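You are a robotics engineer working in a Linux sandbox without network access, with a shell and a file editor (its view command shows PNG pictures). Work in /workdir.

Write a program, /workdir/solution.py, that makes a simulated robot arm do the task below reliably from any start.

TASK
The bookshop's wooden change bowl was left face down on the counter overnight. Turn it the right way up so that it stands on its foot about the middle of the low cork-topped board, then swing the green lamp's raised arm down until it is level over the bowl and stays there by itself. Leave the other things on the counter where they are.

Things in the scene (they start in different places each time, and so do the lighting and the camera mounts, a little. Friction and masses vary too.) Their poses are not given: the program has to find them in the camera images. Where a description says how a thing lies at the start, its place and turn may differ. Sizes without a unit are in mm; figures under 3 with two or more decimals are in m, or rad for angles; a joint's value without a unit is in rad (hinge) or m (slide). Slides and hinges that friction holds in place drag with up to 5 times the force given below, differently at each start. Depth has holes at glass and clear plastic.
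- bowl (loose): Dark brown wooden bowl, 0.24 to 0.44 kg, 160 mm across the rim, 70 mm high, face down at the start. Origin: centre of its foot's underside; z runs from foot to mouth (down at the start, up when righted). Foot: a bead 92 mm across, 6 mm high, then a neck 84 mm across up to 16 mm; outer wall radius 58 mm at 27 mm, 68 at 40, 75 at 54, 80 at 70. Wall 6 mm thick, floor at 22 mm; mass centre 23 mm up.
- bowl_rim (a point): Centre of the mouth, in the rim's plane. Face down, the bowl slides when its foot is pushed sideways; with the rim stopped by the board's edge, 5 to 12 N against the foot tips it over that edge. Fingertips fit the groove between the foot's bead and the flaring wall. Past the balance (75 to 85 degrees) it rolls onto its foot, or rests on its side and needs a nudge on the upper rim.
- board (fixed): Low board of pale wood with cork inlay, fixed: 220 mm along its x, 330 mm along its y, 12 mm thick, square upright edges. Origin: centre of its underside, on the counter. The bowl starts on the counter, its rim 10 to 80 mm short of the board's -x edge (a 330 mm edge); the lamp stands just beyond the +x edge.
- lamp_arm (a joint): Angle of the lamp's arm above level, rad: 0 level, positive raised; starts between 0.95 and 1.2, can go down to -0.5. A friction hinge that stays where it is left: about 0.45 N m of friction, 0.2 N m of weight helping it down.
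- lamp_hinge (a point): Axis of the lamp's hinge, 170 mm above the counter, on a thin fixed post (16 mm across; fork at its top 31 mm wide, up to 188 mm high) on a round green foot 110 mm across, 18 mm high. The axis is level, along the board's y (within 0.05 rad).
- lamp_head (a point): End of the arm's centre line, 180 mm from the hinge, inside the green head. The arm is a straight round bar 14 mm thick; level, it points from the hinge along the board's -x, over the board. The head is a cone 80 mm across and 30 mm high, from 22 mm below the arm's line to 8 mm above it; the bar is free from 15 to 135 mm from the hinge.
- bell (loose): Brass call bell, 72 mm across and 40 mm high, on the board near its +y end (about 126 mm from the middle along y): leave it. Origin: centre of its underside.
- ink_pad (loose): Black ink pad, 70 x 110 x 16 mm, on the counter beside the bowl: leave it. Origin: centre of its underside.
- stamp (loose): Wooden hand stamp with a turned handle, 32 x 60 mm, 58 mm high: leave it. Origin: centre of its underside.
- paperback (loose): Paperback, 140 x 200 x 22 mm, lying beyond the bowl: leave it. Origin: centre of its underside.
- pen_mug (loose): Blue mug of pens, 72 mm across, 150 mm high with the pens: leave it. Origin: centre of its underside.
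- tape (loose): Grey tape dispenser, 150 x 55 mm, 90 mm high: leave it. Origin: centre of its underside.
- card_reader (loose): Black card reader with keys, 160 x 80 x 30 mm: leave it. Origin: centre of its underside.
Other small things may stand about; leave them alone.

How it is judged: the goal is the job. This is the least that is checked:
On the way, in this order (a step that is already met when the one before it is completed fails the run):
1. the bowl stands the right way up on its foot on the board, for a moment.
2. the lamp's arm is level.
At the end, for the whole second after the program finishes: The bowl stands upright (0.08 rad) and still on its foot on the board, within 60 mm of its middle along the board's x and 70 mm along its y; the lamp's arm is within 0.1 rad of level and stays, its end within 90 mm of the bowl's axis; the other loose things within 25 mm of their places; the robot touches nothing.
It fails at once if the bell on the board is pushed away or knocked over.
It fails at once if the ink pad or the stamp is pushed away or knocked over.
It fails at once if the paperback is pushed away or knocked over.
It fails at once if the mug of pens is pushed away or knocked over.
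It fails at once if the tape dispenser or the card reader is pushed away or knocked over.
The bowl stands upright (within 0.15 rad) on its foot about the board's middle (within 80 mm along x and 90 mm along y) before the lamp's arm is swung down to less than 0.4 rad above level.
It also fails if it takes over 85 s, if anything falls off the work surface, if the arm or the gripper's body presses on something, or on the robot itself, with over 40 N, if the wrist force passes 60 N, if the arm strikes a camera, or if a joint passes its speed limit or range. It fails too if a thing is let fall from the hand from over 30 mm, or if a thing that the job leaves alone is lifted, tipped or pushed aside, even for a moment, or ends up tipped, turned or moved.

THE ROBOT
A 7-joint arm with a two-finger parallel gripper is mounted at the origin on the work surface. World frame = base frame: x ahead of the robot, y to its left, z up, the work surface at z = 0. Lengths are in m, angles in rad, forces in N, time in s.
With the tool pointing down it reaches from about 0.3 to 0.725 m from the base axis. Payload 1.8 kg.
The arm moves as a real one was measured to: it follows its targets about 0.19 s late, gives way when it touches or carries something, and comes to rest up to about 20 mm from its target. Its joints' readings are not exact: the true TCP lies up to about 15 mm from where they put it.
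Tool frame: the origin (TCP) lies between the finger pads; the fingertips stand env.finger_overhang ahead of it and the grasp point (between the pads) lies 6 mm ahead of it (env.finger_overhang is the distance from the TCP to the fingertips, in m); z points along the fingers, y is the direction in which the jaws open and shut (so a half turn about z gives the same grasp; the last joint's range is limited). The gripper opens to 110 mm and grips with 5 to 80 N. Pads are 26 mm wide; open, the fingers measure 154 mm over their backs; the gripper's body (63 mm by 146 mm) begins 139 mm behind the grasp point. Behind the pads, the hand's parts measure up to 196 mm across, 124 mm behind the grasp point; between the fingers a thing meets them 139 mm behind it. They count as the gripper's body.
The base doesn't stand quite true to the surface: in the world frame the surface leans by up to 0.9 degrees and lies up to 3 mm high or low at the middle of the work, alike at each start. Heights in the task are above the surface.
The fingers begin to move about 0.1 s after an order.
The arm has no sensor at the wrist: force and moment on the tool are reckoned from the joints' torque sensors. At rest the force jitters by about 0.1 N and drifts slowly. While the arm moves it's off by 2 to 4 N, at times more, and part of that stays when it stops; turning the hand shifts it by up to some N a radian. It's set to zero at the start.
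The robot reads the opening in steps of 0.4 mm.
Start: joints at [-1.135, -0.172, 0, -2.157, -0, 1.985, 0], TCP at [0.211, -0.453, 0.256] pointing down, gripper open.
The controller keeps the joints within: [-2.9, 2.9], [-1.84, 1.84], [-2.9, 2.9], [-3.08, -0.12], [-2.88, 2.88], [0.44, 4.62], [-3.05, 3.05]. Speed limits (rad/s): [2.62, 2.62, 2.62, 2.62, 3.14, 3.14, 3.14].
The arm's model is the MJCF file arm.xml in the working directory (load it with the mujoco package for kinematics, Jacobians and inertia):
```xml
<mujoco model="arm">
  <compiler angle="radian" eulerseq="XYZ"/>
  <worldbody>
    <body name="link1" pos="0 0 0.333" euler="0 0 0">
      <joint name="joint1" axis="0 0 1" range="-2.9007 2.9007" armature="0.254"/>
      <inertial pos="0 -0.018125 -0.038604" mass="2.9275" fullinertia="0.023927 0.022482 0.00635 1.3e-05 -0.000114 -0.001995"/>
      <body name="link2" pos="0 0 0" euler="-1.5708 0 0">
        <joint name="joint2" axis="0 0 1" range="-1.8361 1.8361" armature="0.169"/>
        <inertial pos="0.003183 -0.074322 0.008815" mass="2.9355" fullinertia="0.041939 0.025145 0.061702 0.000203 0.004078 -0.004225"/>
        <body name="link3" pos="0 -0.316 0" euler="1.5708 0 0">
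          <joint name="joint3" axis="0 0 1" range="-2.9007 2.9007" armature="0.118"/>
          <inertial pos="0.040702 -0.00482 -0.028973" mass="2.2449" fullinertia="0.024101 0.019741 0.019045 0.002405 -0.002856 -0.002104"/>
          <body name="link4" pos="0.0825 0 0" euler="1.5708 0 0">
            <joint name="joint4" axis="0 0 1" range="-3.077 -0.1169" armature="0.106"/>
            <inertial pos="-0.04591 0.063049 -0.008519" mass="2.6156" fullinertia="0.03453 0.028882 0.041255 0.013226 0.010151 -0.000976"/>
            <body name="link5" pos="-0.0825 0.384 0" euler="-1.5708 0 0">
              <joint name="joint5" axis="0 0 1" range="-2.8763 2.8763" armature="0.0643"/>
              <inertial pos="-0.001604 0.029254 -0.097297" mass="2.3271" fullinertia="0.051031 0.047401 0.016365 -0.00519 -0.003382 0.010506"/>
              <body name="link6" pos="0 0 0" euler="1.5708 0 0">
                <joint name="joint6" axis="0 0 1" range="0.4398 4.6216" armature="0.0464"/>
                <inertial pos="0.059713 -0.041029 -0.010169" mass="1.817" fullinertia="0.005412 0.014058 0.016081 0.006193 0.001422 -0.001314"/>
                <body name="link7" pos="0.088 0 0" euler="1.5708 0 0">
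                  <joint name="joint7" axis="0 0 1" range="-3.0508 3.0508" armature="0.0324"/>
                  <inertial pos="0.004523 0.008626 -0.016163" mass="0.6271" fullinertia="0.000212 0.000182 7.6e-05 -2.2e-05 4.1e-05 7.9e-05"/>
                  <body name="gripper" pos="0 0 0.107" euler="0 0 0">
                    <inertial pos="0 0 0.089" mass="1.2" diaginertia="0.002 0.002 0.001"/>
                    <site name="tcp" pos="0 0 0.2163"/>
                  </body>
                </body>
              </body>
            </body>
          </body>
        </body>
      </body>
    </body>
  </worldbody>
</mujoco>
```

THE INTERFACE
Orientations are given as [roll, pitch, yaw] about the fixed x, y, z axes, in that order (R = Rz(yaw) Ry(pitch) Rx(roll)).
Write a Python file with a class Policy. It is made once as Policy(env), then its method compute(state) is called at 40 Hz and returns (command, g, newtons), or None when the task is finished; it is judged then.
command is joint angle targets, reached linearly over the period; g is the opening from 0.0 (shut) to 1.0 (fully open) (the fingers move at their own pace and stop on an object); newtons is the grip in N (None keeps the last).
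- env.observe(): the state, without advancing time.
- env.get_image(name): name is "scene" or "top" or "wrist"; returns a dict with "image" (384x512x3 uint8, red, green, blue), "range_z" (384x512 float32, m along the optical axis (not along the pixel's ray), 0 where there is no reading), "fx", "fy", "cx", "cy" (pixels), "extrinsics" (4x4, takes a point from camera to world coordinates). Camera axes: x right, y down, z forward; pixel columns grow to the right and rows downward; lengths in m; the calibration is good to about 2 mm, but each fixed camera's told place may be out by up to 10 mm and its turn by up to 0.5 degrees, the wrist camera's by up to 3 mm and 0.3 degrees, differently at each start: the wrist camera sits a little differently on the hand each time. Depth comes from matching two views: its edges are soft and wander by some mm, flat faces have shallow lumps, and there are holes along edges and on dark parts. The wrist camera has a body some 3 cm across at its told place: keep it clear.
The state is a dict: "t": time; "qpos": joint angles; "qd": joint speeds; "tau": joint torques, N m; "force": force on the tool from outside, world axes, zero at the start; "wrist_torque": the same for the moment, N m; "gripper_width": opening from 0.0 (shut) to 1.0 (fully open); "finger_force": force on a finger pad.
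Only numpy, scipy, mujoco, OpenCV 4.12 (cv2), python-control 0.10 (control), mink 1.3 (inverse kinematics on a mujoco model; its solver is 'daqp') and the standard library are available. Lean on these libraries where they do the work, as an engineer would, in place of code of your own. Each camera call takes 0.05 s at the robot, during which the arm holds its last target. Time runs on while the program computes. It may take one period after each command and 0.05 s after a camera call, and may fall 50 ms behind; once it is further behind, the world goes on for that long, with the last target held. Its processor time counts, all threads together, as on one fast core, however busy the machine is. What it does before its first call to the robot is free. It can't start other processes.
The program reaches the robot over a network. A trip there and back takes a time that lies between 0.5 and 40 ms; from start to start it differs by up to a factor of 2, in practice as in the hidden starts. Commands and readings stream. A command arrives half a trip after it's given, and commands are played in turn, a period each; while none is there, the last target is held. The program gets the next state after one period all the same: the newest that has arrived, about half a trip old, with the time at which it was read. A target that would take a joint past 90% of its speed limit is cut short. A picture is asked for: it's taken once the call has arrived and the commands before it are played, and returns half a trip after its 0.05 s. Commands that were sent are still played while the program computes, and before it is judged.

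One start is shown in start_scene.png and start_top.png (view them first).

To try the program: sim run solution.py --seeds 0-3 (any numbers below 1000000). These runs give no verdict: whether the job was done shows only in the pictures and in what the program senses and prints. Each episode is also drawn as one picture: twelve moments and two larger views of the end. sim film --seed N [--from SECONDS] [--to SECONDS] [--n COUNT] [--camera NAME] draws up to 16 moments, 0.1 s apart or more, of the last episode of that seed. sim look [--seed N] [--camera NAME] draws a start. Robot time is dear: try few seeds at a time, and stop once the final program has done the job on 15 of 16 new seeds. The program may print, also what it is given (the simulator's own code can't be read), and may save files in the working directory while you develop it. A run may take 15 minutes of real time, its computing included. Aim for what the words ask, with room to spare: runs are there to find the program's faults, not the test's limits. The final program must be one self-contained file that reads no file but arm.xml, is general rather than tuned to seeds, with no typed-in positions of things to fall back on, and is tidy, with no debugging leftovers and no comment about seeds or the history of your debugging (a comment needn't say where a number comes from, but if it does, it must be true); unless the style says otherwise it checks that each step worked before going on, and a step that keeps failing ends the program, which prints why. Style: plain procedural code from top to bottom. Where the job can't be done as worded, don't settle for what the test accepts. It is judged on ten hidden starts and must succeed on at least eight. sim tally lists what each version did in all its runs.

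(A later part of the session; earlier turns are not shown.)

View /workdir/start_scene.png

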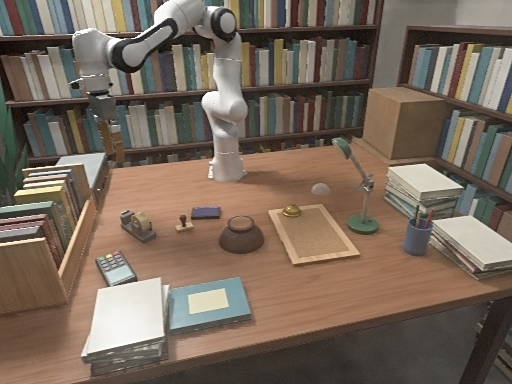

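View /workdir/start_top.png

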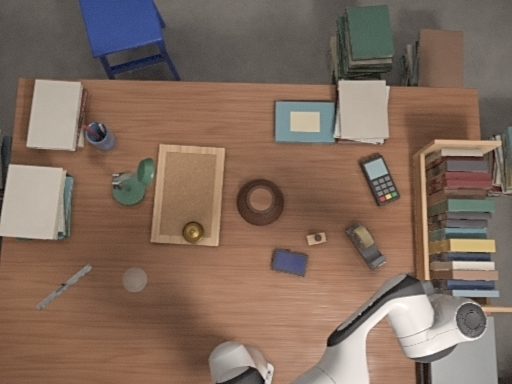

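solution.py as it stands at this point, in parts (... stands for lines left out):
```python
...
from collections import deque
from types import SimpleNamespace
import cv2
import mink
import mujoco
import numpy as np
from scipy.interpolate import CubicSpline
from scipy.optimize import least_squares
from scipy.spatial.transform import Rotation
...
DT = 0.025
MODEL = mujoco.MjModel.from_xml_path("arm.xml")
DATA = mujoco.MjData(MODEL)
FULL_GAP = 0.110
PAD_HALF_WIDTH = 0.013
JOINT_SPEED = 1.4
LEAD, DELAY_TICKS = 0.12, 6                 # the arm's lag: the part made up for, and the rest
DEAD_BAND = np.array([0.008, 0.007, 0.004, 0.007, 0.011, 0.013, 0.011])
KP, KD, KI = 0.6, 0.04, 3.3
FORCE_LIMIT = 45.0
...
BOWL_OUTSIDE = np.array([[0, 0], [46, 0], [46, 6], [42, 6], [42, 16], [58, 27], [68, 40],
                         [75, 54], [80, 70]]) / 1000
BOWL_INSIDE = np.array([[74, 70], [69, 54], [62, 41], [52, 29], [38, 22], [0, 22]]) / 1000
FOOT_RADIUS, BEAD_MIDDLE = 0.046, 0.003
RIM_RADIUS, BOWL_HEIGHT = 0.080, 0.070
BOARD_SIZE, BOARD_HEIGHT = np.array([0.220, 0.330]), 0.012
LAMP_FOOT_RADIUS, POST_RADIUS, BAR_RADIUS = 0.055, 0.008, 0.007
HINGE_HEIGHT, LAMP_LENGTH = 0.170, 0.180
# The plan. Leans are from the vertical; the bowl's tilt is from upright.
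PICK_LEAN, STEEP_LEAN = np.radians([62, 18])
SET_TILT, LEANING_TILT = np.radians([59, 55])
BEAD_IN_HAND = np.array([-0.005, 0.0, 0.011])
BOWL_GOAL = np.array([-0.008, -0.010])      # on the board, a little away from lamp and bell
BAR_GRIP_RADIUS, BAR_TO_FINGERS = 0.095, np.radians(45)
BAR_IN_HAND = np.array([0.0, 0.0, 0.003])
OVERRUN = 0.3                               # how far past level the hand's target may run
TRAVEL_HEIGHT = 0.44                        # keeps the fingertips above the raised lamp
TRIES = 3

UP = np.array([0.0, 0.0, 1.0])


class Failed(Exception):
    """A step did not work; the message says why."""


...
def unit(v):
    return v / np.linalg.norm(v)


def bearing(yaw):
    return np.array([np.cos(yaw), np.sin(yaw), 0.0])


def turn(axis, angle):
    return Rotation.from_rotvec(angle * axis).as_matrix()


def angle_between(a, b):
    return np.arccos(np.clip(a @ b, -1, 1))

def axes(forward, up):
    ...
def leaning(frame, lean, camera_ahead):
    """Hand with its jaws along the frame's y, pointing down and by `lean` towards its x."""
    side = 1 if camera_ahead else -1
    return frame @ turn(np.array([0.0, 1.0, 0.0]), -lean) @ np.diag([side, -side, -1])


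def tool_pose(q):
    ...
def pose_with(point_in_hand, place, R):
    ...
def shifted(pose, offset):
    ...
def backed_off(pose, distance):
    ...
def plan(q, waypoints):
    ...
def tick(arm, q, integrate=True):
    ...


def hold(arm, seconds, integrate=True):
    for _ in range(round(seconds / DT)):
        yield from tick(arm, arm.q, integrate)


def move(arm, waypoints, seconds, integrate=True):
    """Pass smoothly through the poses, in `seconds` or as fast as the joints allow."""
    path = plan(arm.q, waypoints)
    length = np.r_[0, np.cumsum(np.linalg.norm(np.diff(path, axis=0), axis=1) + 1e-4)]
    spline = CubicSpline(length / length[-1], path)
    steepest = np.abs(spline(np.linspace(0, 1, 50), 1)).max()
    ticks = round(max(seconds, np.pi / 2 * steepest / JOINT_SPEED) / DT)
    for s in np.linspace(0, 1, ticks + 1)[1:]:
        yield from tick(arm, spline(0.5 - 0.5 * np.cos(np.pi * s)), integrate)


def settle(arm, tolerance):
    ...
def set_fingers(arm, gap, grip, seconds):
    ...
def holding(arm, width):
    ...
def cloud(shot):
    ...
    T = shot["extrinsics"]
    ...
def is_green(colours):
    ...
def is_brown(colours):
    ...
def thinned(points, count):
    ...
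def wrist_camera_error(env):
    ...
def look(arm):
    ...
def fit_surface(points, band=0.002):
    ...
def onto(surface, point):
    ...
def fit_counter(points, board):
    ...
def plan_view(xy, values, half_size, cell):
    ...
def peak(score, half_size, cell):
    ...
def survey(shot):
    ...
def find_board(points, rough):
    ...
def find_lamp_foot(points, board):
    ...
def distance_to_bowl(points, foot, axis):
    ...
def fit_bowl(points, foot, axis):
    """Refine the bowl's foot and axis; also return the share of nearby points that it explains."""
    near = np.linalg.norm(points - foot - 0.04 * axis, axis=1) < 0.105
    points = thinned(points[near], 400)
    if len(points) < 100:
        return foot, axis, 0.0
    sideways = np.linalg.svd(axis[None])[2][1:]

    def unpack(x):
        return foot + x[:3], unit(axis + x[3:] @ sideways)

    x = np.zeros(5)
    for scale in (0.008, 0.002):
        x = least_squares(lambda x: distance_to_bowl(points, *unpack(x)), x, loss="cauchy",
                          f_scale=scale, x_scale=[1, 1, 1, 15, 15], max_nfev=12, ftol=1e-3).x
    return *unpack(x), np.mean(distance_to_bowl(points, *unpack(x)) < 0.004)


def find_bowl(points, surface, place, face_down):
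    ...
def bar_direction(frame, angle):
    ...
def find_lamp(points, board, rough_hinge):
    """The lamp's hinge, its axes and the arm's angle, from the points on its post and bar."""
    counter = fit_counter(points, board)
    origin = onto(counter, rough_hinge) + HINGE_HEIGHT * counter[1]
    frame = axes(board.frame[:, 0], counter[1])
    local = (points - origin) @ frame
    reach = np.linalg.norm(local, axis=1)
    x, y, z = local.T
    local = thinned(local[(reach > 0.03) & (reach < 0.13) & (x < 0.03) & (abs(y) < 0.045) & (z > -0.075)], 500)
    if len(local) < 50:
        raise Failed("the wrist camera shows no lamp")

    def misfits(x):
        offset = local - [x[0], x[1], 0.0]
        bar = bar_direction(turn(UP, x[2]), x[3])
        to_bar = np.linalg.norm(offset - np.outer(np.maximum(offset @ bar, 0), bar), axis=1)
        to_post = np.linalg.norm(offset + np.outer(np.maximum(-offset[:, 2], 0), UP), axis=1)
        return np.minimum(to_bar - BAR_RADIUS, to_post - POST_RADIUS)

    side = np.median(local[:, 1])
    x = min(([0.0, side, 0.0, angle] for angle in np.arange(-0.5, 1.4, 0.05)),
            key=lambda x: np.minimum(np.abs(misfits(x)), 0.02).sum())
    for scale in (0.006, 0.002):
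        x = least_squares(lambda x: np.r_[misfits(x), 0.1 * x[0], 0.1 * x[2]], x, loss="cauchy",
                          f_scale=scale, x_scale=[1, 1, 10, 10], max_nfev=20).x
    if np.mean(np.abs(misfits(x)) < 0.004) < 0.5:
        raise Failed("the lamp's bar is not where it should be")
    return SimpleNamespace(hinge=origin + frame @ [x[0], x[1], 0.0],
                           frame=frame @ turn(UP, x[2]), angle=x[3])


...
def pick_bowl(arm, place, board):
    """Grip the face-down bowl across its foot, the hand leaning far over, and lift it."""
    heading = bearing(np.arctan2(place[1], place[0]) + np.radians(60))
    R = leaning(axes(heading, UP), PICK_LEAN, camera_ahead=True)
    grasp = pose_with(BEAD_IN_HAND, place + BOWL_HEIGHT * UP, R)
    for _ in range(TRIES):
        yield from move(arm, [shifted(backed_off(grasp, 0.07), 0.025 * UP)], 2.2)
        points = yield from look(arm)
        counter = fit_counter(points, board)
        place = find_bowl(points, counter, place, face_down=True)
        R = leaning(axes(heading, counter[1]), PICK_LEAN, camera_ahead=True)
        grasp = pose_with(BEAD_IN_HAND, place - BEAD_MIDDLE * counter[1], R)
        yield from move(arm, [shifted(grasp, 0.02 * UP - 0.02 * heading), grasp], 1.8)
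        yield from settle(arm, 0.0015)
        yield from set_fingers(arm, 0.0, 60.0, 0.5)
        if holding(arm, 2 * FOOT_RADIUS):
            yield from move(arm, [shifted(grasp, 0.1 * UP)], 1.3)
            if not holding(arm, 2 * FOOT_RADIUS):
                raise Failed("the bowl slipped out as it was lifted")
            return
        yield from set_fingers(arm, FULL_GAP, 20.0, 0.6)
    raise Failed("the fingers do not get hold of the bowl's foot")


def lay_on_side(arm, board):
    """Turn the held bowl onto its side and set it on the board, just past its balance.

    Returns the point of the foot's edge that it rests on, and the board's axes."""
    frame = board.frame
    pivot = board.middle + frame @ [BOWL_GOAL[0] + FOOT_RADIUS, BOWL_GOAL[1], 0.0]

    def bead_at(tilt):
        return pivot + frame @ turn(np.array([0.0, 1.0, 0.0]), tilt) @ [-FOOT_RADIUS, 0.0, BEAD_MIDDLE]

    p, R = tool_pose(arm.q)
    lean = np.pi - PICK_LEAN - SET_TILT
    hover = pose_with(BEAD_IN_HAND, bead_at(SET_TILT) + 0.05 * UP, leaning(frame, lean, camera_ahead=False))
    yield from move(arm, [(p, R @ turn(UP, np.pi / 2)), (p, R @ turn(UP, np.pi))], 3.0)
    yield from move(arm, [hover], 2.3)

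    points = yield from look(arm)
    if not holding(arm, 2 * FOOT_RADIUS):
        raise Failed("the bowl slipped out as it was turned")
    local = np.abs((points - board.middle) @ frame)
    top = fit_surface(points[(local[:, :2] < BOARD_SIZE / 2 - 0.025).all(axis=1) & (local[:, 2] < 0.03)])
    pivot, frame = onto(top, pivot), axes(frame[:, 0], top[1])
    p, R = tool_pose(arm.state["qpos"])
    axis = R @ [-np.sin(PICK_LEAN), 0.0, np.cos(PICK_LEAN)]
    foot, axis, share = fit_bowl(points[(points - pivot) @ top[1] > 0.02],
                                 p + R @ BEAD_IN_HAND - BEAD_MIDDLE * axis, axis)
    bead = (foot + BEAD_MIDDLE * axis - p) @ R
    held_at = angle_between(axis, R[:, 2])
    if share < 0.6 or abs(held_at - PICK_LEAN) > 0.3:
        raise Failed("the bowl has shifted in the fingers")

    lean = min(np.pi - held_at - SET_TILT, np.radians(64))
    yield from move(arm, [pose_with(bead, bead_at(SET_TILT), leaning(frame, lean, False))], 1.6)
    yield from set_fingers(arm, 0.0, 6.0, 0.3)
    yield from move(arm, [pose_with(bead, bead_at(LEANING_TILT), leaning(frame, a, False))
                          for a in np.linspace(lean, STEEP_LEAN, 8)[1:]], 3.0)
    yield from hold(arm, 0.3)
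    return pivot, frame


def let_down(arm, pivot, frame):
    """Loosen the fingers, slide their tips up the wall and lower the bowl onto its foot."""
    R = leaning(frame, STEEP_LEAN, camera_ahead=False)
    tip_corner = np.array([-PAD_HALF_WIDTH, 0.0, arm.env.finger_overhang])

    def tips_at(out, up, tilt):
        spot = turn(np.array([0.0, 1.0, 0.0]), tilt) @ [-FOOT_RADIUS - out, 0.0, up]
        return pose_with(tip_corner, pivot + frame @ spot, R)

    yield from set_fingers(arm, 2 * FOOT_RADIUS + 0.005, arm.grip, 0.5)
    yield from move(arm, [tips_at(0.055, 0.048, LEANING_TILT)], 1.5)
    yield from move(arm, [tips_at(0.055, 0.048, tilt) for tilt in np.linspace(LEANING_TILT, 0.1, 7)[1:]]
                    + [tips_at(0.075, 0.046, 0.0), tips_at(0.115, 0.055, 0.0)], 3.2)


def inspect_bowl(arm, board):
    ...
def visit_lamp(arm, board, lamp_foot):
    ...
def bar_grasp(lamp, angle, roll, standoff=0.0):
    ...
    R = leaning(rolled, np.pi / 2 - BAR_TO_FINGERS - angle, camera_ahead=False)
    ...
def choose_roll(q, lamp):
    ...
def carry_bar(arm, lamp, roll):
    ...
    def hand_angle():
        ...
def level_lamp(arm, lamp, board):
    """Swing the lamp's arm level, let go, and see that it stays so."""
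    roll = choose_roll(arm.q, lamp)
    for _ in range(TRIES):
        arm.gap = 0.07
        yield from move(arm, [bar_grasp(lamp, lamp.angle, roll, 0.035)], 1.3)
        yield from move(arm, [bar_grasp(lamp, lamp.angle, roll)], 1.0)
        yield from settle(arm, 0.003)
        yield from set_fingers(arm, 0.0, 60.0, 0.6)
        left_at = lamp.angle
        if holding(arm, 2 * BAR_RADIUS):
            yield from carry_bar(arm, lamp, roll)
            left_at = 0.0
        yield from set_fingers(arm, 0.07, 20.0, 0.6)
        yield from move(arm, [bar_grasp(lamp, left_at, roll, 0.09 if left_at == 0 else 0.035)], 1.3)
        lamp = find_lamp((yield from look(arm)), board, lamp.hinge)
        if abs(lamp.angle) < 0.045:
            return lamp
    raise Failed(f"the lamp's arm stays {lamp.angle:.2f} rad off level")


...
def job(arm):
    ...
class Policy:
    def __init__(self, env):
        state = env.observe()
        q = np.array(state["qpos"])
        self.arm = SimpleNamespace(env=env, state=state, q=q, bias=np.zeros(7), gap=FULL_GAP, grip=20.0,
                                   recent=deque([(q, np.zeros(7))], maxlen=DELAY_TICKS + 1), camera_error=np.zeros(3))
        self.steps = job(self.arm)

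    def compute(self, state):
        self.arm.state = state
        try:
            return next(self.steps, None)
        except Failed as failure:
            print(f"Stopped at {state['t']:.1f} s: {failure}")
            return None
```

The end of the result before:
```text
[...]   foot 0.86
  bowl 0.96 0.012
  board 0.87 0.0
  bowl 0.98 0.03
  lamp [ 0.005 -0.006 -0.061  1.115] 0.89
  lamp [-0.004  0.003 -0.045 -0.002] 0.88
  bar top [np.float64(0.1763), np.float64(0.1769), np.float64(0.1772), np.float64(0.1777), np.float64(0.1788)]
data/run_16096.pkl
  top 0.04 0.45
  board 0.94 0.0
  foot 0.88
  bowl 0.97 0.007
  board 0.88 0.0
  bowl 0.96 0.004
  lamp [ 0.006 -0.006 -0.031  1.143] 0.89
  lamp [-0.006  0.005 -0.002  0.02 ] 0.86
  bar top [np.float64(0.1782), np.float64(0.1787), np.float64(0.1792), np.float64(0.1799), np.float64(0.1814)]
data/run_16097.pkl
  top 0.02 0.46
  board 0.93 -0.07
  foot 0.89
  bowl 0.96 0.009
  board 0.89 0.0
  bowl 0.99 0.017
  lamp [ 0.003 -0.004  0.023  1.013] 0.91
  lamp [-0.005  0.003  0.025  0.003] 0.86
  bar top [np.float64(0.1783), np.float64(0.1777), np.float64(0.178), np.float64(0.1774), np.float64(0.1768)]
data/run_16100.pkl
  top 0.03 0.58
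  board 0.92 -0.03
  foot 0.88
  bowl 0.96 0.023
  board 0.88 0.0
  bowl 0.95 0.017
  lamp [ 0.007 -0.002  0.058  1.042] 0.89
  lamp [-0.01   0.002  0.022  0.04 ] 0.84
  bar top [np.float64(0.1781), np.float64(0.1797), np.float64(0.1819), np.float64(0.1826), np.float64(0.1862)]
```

```bash
cd /workdir; python - <<'E'
s=open('solution.py').read()
s=s.replace("abs(lamp.angle) < 0.045","abs(lamp.angle) < LEVEL_ENOUGH").replace("OVERRUN = 0.3 ","LEVEL_ENOUGH = 0.035\nOVERRUN = 0.3 ")
s=s.replace('''        left_at = lamp.angle
        if holding(arm, 2 * BAR_RADIUS):
            yield from carry_bar(arm, lamp, roll)
            left_at = 0.0
''','''        clear = bar_grasp(lamp, lamp.angle, roll, 0.035)
        if holding(arm, 2 * BAR_RADIUS):
            yield from carry_bar(arm, lamp, roll)
            clear = bar_grasp(lamp, 0.0, roll, 0.09)
''').replace("[bar_grasp(lamp, left_at, roll, 0.09 if left_at == 0 else 0.035)]","[clear]")
s=s.replace("def turn(axis, angle):","def turn(axis, angle):").replace("UP = np.array([0.0, 0.0, 1.0])","_, SIDEWAYS, UP = np.eye(3)").replace("np.array([0.0, 1.0, 0.0])","SIDEWAYS")
s=s.replace("    sideways = np.linalg","    across = np.linalg").replace("x[3:] @ sideways","x[3:] @ across")
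s=s.replace('''    yield from set_fingers(arm, 0.0, 6.0, 0.3)
''','''
    # Under a light grip the foot turns between the pads while the hand stands up round it.
    yield from set_fingers(arm, 0.0, 6.0, 0.3)
''').replace('''    yield from hold(arm, 0.3)
    return pivot''','''    yield from hold(arm, 0.3)
    if not holding(arm, 2 * FOOT_RADIUS):
        raise Failed("the bowl slipped out as it was set down")
    return pivot''')
s=s.replace('''    """Loosen the fingers, slide their tips up the wall and lower the bowl onto its foot."""''','''    """Loosen the fingers, slide their tips up the wall and lower the bowl onto its foot.

    The tips climb first: a bowl that sinks between the fingers is dragged along with them."""''')
s=s.replace('''    points = yield from look(arm)
    if not holding(arm, 2 * FOOT_RADIUS):''','''    # Measure the board's top and the bowl's seat in the hand from just above.
    points = yield from look(arm)
    if not holding(arm, 2 * FOOT_RADIUS):''')
s=s.replace("def move(arm","def move(arm")
s=s.replace('''def turn(axis, angle):
''','''def turn(axis, angle):
''')
open('solution.py','w').write(s)
E
cat solution.py | sed -n 1,60p; sed -n '/^# -* the bowl/,/^def inspect/p' solution.py; awk 'length>105{print FILENAME": "FNR": "length}' solution.py; sim run solution.py --seeds 9-9
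```

```text
"""Right the change bowl on the cork board, then swing the lamp's arm level over it.

The bowl is gripped across its foot by a hand that leans far over. A half turn of the hand
about its fingers brings the bowl onto its side, and so it is set on the board. The hand then
stands up round the lightly held foot, slides its fingertips up the wall and lets the bowl
down onto its foot. The lamp's bar is gripped and carried round its hinge.

The joints' readings misplace the hand differently in each posture, so every thing is measured
with the wrist camera from close to the posture in which it is handled.
"""
from collections import deque
from types import SimpleNamespace

import cv2
import mink
import mujoco
import numpy as np
from scipy.interpolate import CubicSpline
from scipy.optimize import least_squares
from scipy.spatial.transform import Rotation

# The robot (m, rad, s, N).
DT = 0.025
MODEL = mujoco.MjModel.from_xml_path("arm.xml")
DATA = mujoco.MjData(MODEL)
FULL_GAP = 0.110
PAD_HALF_WIDTH = 0.013
JOINT_SPEED = 1.4
LEAD, DELAY_TICKS = 0.12, 6                 # the arm's lag: the part made up for, and the rest
DEAD_BAND = np.array([0.008, 0.007, 0.004, 0.007, 0.011, 0.013, 0.011])
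KP, KD, KI = 0.6, 0.04, 3.3
FORCE_LIMIT = 45.0

# The things. The bowl's outline is (radius, height above the foot's underside).
BOWL_OUTSIDE = np.array([[0, 0], [46, 0], [46, 6], [42, 6], [42, 16], [58, 27], [68, 40],
                         [75, 54], [80, 70]]) / 1000
BOWL_INSIDE = np.array([[74, 70], [69, 54], [62, 41], [52, 29], [38, 22], [0, 22]]) / 1000
FOOT_RADIUS, BEAD_MIDDLE = 0.046, 0.003
RIM_RADIUS, BOWL_HEIGHT = 0.080, 0.070
BOARD_SIZE, BOARD_HEIGHT = np.array([0.220, 0.330]), 0.012
LAMP_FOOT_RADIUS, POST_RADIUS, BAR_RADIUS = 0.055, 0.008, 0.007
HINGE_HEIGHT, LAMP_LENGTH = 0.170, 0.180

# The plan. Leans are from the vertical; the bowl's tilt is from upright.
PICK_LEAN, STEEP_LEAN = np.radians([62, 18])
SET_TILT, LEANING_TILT = np.radians([59, 55])
BEAD_IN_HAND = np.array([-0.005, 0.0, 0.011])
BOWL_GOAL = np.array([-0.008, -0.010])      # on the board, a little away from lamp and bell
BAR_GRIP_RADIUS, BAR_TO_FINGERS = 0.095, np.radians(45)
BAR_IN_HAND = np.array([0.0, 0.0, 0.003])
LEVEL_ENOUGH = 0.035
OVERRUN = 0.3                               # how far past level the hand's target may run
TRAVEL_HEIGHT = 0.44                        # keeps the fingertips above the raised lamp
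TRIES = 3

_, SIDEWAYS, UP = np.eye(3)


class Failed(Exception):
    """A step did not work; the message says why."""
# ---------------------------------------------------------------- the bowl

def pick_bowl(arm, place, board):
    """Grip the face-down bowl across its foot, the hand leaning far over, and lift it."""
    heading = bearing(np.arctan2(place[1], place[0]) + np.radians(60))
    R = leaning(axes(heading, UP), PICK_LEAN, camera_ahead=True)
    grasp = pose_with(BEAD_IN_HAND, place + BOWL_HEIGHT * UP, R)
    for _ in range(TRIES):
        yield from move(arm, [shifted(backed_off(grasp, 0.07), 0.025 * UP)], 2.2)
        points = yield from look(arm)
        counter = fit_counter(points, board)
        place = find_bowl(points, counter, place, face_down=True)
        R = leaning(axes(heading, counter[1]), PICK_LEAN, camera_ahead=True)
        grasp = pose_with(BEAD_IN_HAND, place - BEAD_MIDDLE * counter[1], R)
        yield from move(arm, [shifted(grasp, 0.02 * UP - 0.02 * heading), grasp], 1.8)
        yield from settle(arm, 0.0015)
        yield from set_fingers(arm, 0.0, 60.0, 0.5)
        if holding(arm, 2 * FOOT_RADIUS):
            yield from move(arm, [shifted(grasp, 0.1 * UP)], 1.3)
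            if not holding(arm, 2 * FOOT_RADIUS):
                raise Failed("the bowl slipped out as it was lifted")
            return
        yield from set_fingers(arm, FULL_GAP, 20.0, 0.6)
    raise Failed("the fingers do not get hold of the bowl's foot")


def lay_on_side(arm, board):
    """Turn the held bowl onto its side and set it on the board, just past its balance.

    Returns the point of the foot's edge that it rests on, and the board's axes."""
    frame = board.frame
    pivot = board.middle + frame @ [BOWL_GOAL[0] + FOOT_RADIUS, BOWL_GOAL[1], 0.0]

    def bead_at(tilt):
        return pivot + frame @ turn(SIDEWAYS, tilt) @ [-FOOT_RADIUS, 0.0, BEAD_MIDDLE]

    p, R = tool_pose(arm.q)
    lean = np.pi - PICK_LEAN - SET_TILT
    hover = pose_with(BEAD_IN_HAND, bead_at(SET_TILT) + 0.05 * UP, leaning(frame, lean, camera_ahead=False))
    yield from move(arm, [(p, R @ turn(UP, np.pi / 2)), (p, R @ turn(UP, np.pi))], 3.0)
    yield from move(arm, [hover], 2.3)

    # Measure the board's top and the bowl's seat in the hand from just above.
    points = yield from look(arm)
    if not holding(arm, 2 * FOOT_RADIUS):
        raise Failed("the bowl slipped out as it was turned")
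    local = np.abs((points - board.middle) @ frame)
    top = fit_surface(points[(local[:, :2] < BOARD_SIZE / 2 - 0.025).all(axis=1) & (local[:, 2] < 0.03)])
    pivot, frame = onto(top, pivot), axes(frame[:, 0], top[1])
    p, R = tool_pose(arm.state["qpos"])
    axis = R @ [-np.sin(PICK_LEAN), 0.0, np.cos(PICK_LEAN)]
    foot, axis, share = fit_bowl(points[(points - pivot) @ top[1] > 0.02],
                                 p + R @ BEAD_IN_HAND - BEAD_MIDDLE * axis, axis)
    bead = (foot + BEAD_MIDDLE * axis - p) @ R
    held_at = angle_between(axis, R[:, 2])
    if share < 0.6 or abs(held_at - PICK_LEAN) > 0.3:
        raise Failed("the bowl has shifted in the fingers")

    lean = min(np.pi - held_at - SET_TILT, np.radians(64))
    yield from move(arm, [pose_with(bead, bead_at(SET_TILT), leaning(frame, lean, False))], 1.6)

    # Under a light grip the foot turns between the pads while the hand stands up round it.
    yield from set_fingers(arm, 0.0, 6.0, 0.3)
    yield from move(arm, [pose_with(bead, bead_at(LEANING_TILT), leaning(frame, a, False))
                          for a in np.linspace(lean, STEEP_LEAN, 8)[1:]], 3.0)
    yield from hold(arm, 0.3)
    if not holding(arm, 2 * FOOT_RADIUS):
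        raise Failed("the bowl slipped out as it was set down")
    return pivot, frame


def let_down(arm, pivot, frame):
    """Loosen the fingers, slide their tips up the wall and lower the bowl onto its foot.

    The tips climb first: a bowl that sinks between the fingers is dragged along with them."""
    R = leaning(frame, STEEP_LEAN, camera_ahead=False)
    tip_corner = np.array([-PAD_HALF_WIDTH, 0.0, arm.env.finger_overhang])

    def tips_at(out, up, tilt):
        spot = turn(SIDEWAYS, tilt) @ [-FOOT_RADIUS - out, 0.0, up]
        return pose_with(tip_corner, pivot + frame @ spot, R)

    yield from set_fingers(arm, 2 * FOOT_RADIUS + 0.005, arm.grip, 0.5)
    yield from move(arm, [tips_at(0.055, 0.048, LEANING_TILT)], 1.5)
    yield from move(arm, [tips_at(0.055, 0.048, tilt) for tilt in np.linspace(LEANING_TILT, 0.1, 7)[1:]]
                    + [tips_at(0.075, 0.046, 0.0), tips_at(0.115, 0.055, 0.0)], 3.2)


def inspect_bowl(arm, board):
solution.py: 406: 111
solution.py: 467: 108
solution.py: 650: 118
seed 9: ran (52.33 s, 0.17 s of it while the program computed)
  peaks (forces smoothed over 0.04 s; joint_speed as a share of its limit): {'wrist_N': 8.06, 'joint_speed': 0.45}
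  printed:
    The bowl stands upright at (1, -9) mm from the board's middle.
    The lamp's arm is -0.012 rad from level, its end 22 mm from the bowl's axis.
seed 9 drawn, picture: /workdir/pics/film_21_9.png
1 run
```

```bash
cd /workdir; python - <<'E'
s=open('solution.py').read()
s=s.replace('''    local = thinned(local[(reach > 0.03) & (reach < 0.13) & (x < 0.03) & (abs(y) < 0.045) & (z > -0.075)], 500)
''','''    near = (reach > 0.03) & (reach < 0.13) & (x < 0.03) & (abs(y) < 0.045) & (z > -0.075)
    local = thinned(local[near], 500)
''')
s=s.replace('''    hover = pose_with(BEAD_IN_HAND, bead_at(SET_TILT) + 0.05 * UP, leaning(frame, lean, camera_ahead=False))''','''    hover = pose_with(BEAD_IN_HAND, bead_at(SET_TILT) + 0.05 * UP,
                      leaning(frame, lean, camera_ahead=False))''')
a=s.index("        self.arm = SimpleNamespace"); b=s.index("        self.steps")
s=s[:a]+'''        self.arm = SimpleNamespace(
            env=env, state=state, q=q, bias=np.zeros(7), gap=FULL_GAP, grip=20.0,
            recent=deque([(q, np.zeros(7))], maxlen=DELAY_TICKS + 1), camera_error=np.zeros(3))
'''+s[b:]
s=s.replace("def move(arm, waypoints","def move(arm, waypoints").replace('''def turn(axis, angle):''','''def turn(axis, angle):''')
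s=s.replace("from scipy.interpolate","from scipy.interpolate")
open('solution.py','w').write(s)
E
python -m pyflakes solution.py 2>&1 | head; md5sum solution.py; sim run solution.py --seeds 100-103; sim run solution.py --seeds 104-107
```

```text
45636048821303e4c5e16044b05ada11  solution.py
seed 100: ran (47.5 s, 0.11 s of it while the program computed)
  peaks (forces smoothed over 0.04 s; joint_speed as a share of its limit): {'wrist_N': 19.16, 'joint_speed': 0.48}
  printed:
    The bowl stands upright at (-3, -8) mm from the board's middle.
    The lamp's arm is 0.006 rad from level, its end 24 mm from the bowl's axis.
seed 101: ran (45.69 s, 0.18 s of it while the program computed)
  peaks (forces smoothed over 0.04 s; joint_speed as a share of its limit): {'wrist_N': 11.46, 'joint_speed': 0.45}
  printed:
    The bowl stands upright at (-10, -12) mm from the board's middle.
    The lamp's arm is 0.021 rad from level, its end 34 mm from the bowl's axis.
seed 102: ran (47.22 s, 0.11 s of it while the program computed)
  peaks (forces smoothed over 0.04 s; joint_speed as a share of its limit): {'wrist_N': 13.41, 'joint_speed': 0.49}
  printed:
    The bowl stands upright at (13, -10) mm from the board's middle.
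    The lamp's arm is -0.006 rad from level, its end 12 mm from the bowl's axis.
seed 103: ran (45.09 s, 0.11 s of it while the program computed)
  peaks (forces smoothed over 0.04 s; joint_speed as a share of its limit): {'wrist_N': 8.22, 'joint_speed': 0.45}
  printed:
    The bowl stands upright at (8, -8) mm from the board's middle.
    The lamp's arm is 0.015 rad from level, its end 9 mm from the bowl's axis.
seed 100 drawn, picture: /workdir/pics/film_25_100.png
seed 101 drawn, picture: /workdir/pics/film_25_101.png
seed 102 drawn, picture: /workdir/pics/film_25_102.png
seed 103 drawn, picture: /workdir/pics/film_25_103.png
4 run
seed 104: ran (44.4 s, 0.12 s of it while the program computed)
  peaks (forces smoothed over 0.04 s; joint_speed as a share of its limit): {'wrist_N': 8.33, 'joint_speed': 0.45}
  printed:
    The bowl stands upright at (-3, -11) mm from the board's middle.
    The lamp's arm is 0.013 rad from level, its end 27 mm from the bowl's axis.
seed 105: ran (44.57 s, 0.12 s of it while the program computed)
  peaks (forces smoothed over 0.04 s; joint_speed as a share of its limit): {'wrist_N': 11.0, 'joint_speed': 0.45}
  printed:
    The bowl stands upright at (-2, -9) mm from the board's middle.
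    The lamp's arm is 0.028 rad from level, its end 15 mm from the bowl's axis.
seed 106: ran (31.17 s, 0.27 s of it while the program computed)
  peaks (forces smoothed over 0.04 s; joint_speed as a share of its limit): {'wrist_N': 5.51, 'joint_speed': 0.45}
  printed:
    Stopped at 29.7 s: the bowl is not upright
seed 107: ran (45.31 s, 0.13 s of it while the program computed)
  peaks (forces smoothed over 0.04 s; joint_speed as a share of its limit): {'wrist_N': 7.08, 'joint_speed': 0.45}
  printed:
    The bowl stands upright at (-4, -7) mm from the board's middle.
    The lamp's arm is 0.026 rad from level, its end 24 mm from the bowl's axis.
seed 104 drawn, picture: /workdir/pics/film_29_104.png
seed 105 drawn, picture: /workdir/pics/film_29_105.png
seed 106 drawn, picture: /workdir/pics/film_29_106.png
seed 107 drawn, picture: /workdir/pics/film_29_107.png
4 run
```

View /workdir/pics/film_29_106.png

```bash
cd /workdir; sim film --seed 106 --from 17 --to 27.5 --n 16 --camera wrist
```

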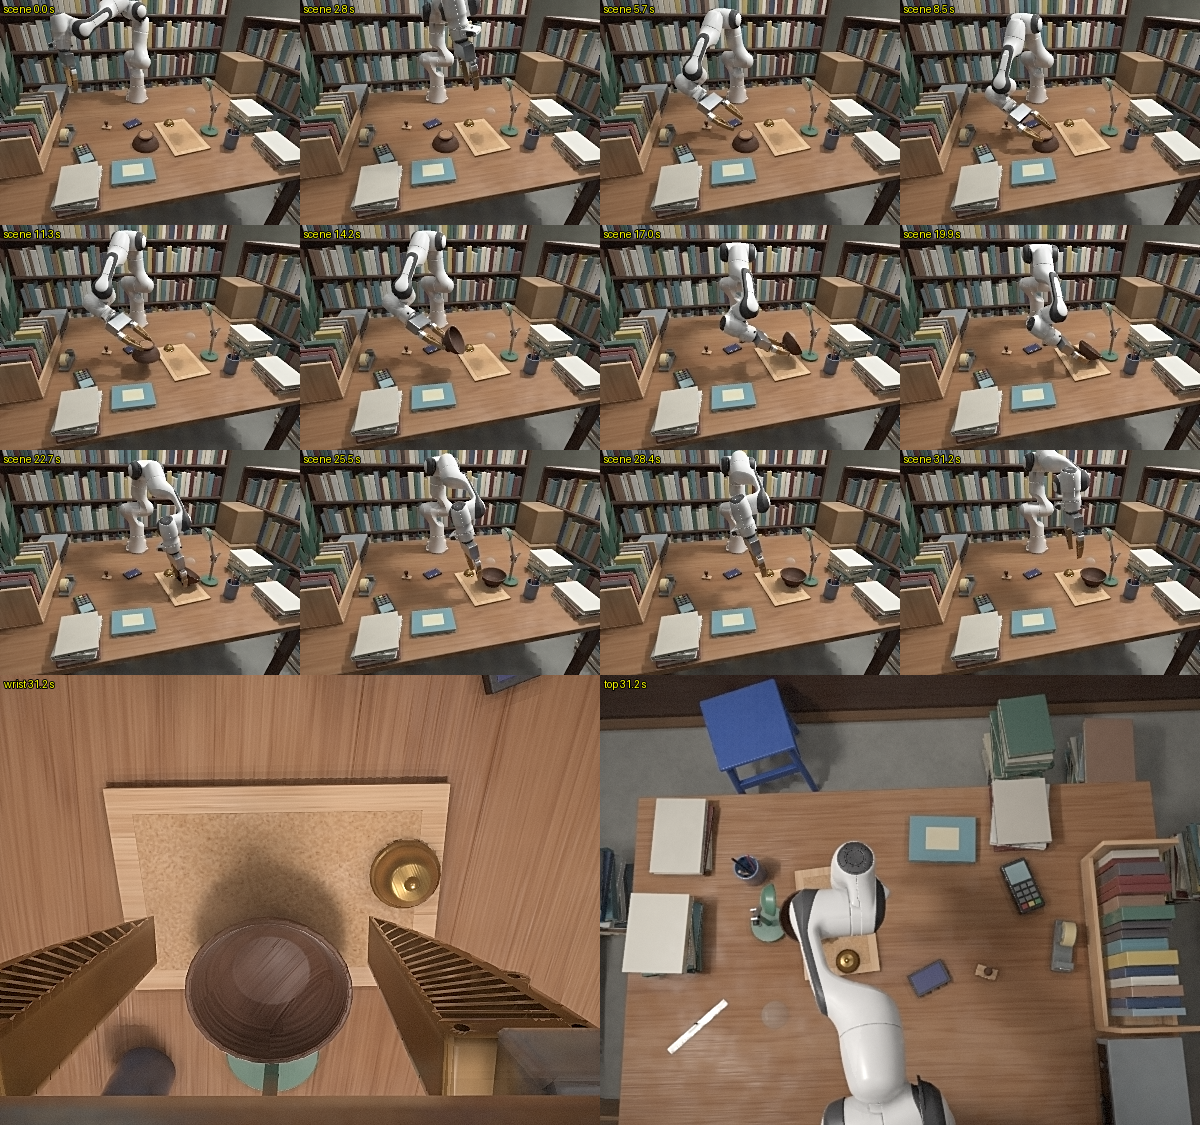

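```text
picture: /workdir/pics/part_4_106.png
```

View /workdir/pics/part_4_106.png

```bash
cd /workdir; sim film --seed 106 --from 19 --to 24.25 --n 16 --camera scene
```

View /workdir/pics/part_5_106.png

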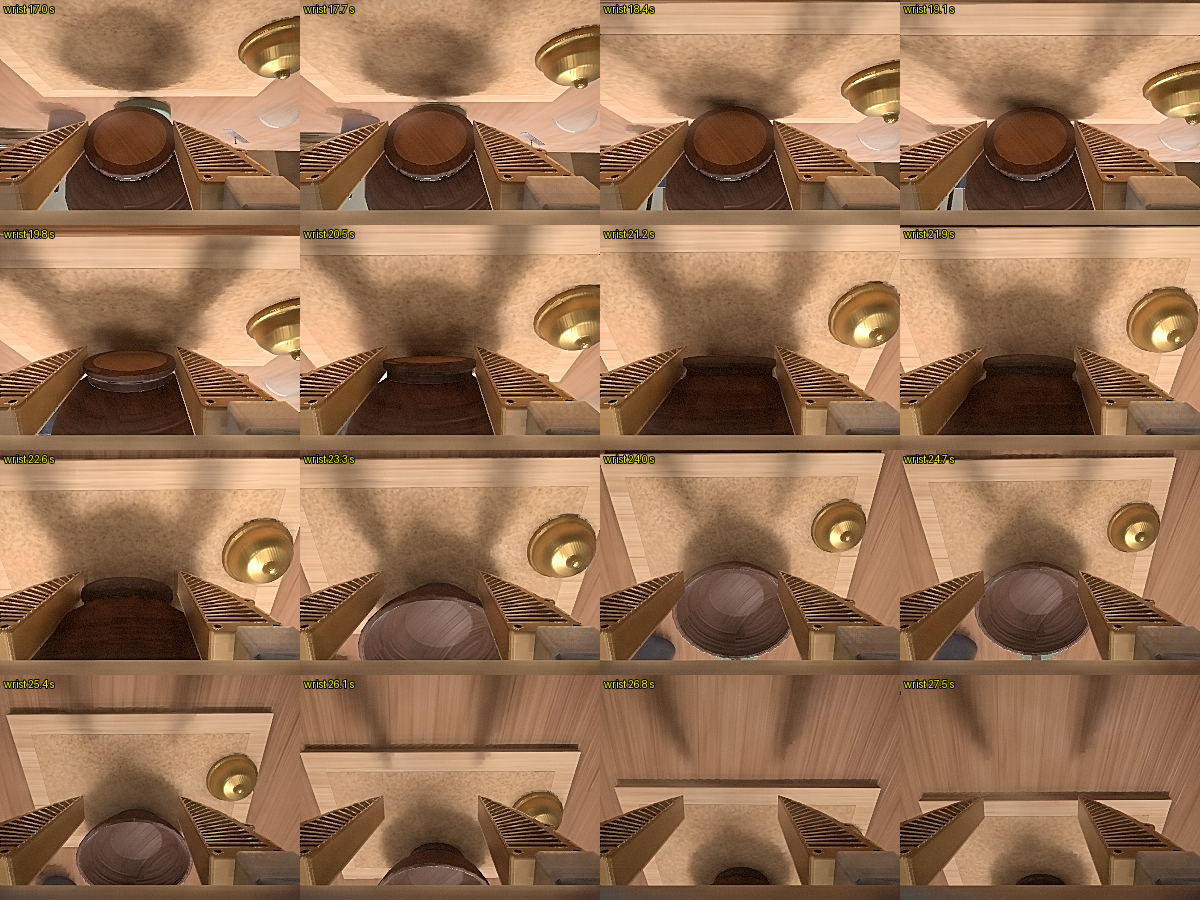

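```text
picture: /workdir/pics/part_5_106.png
```

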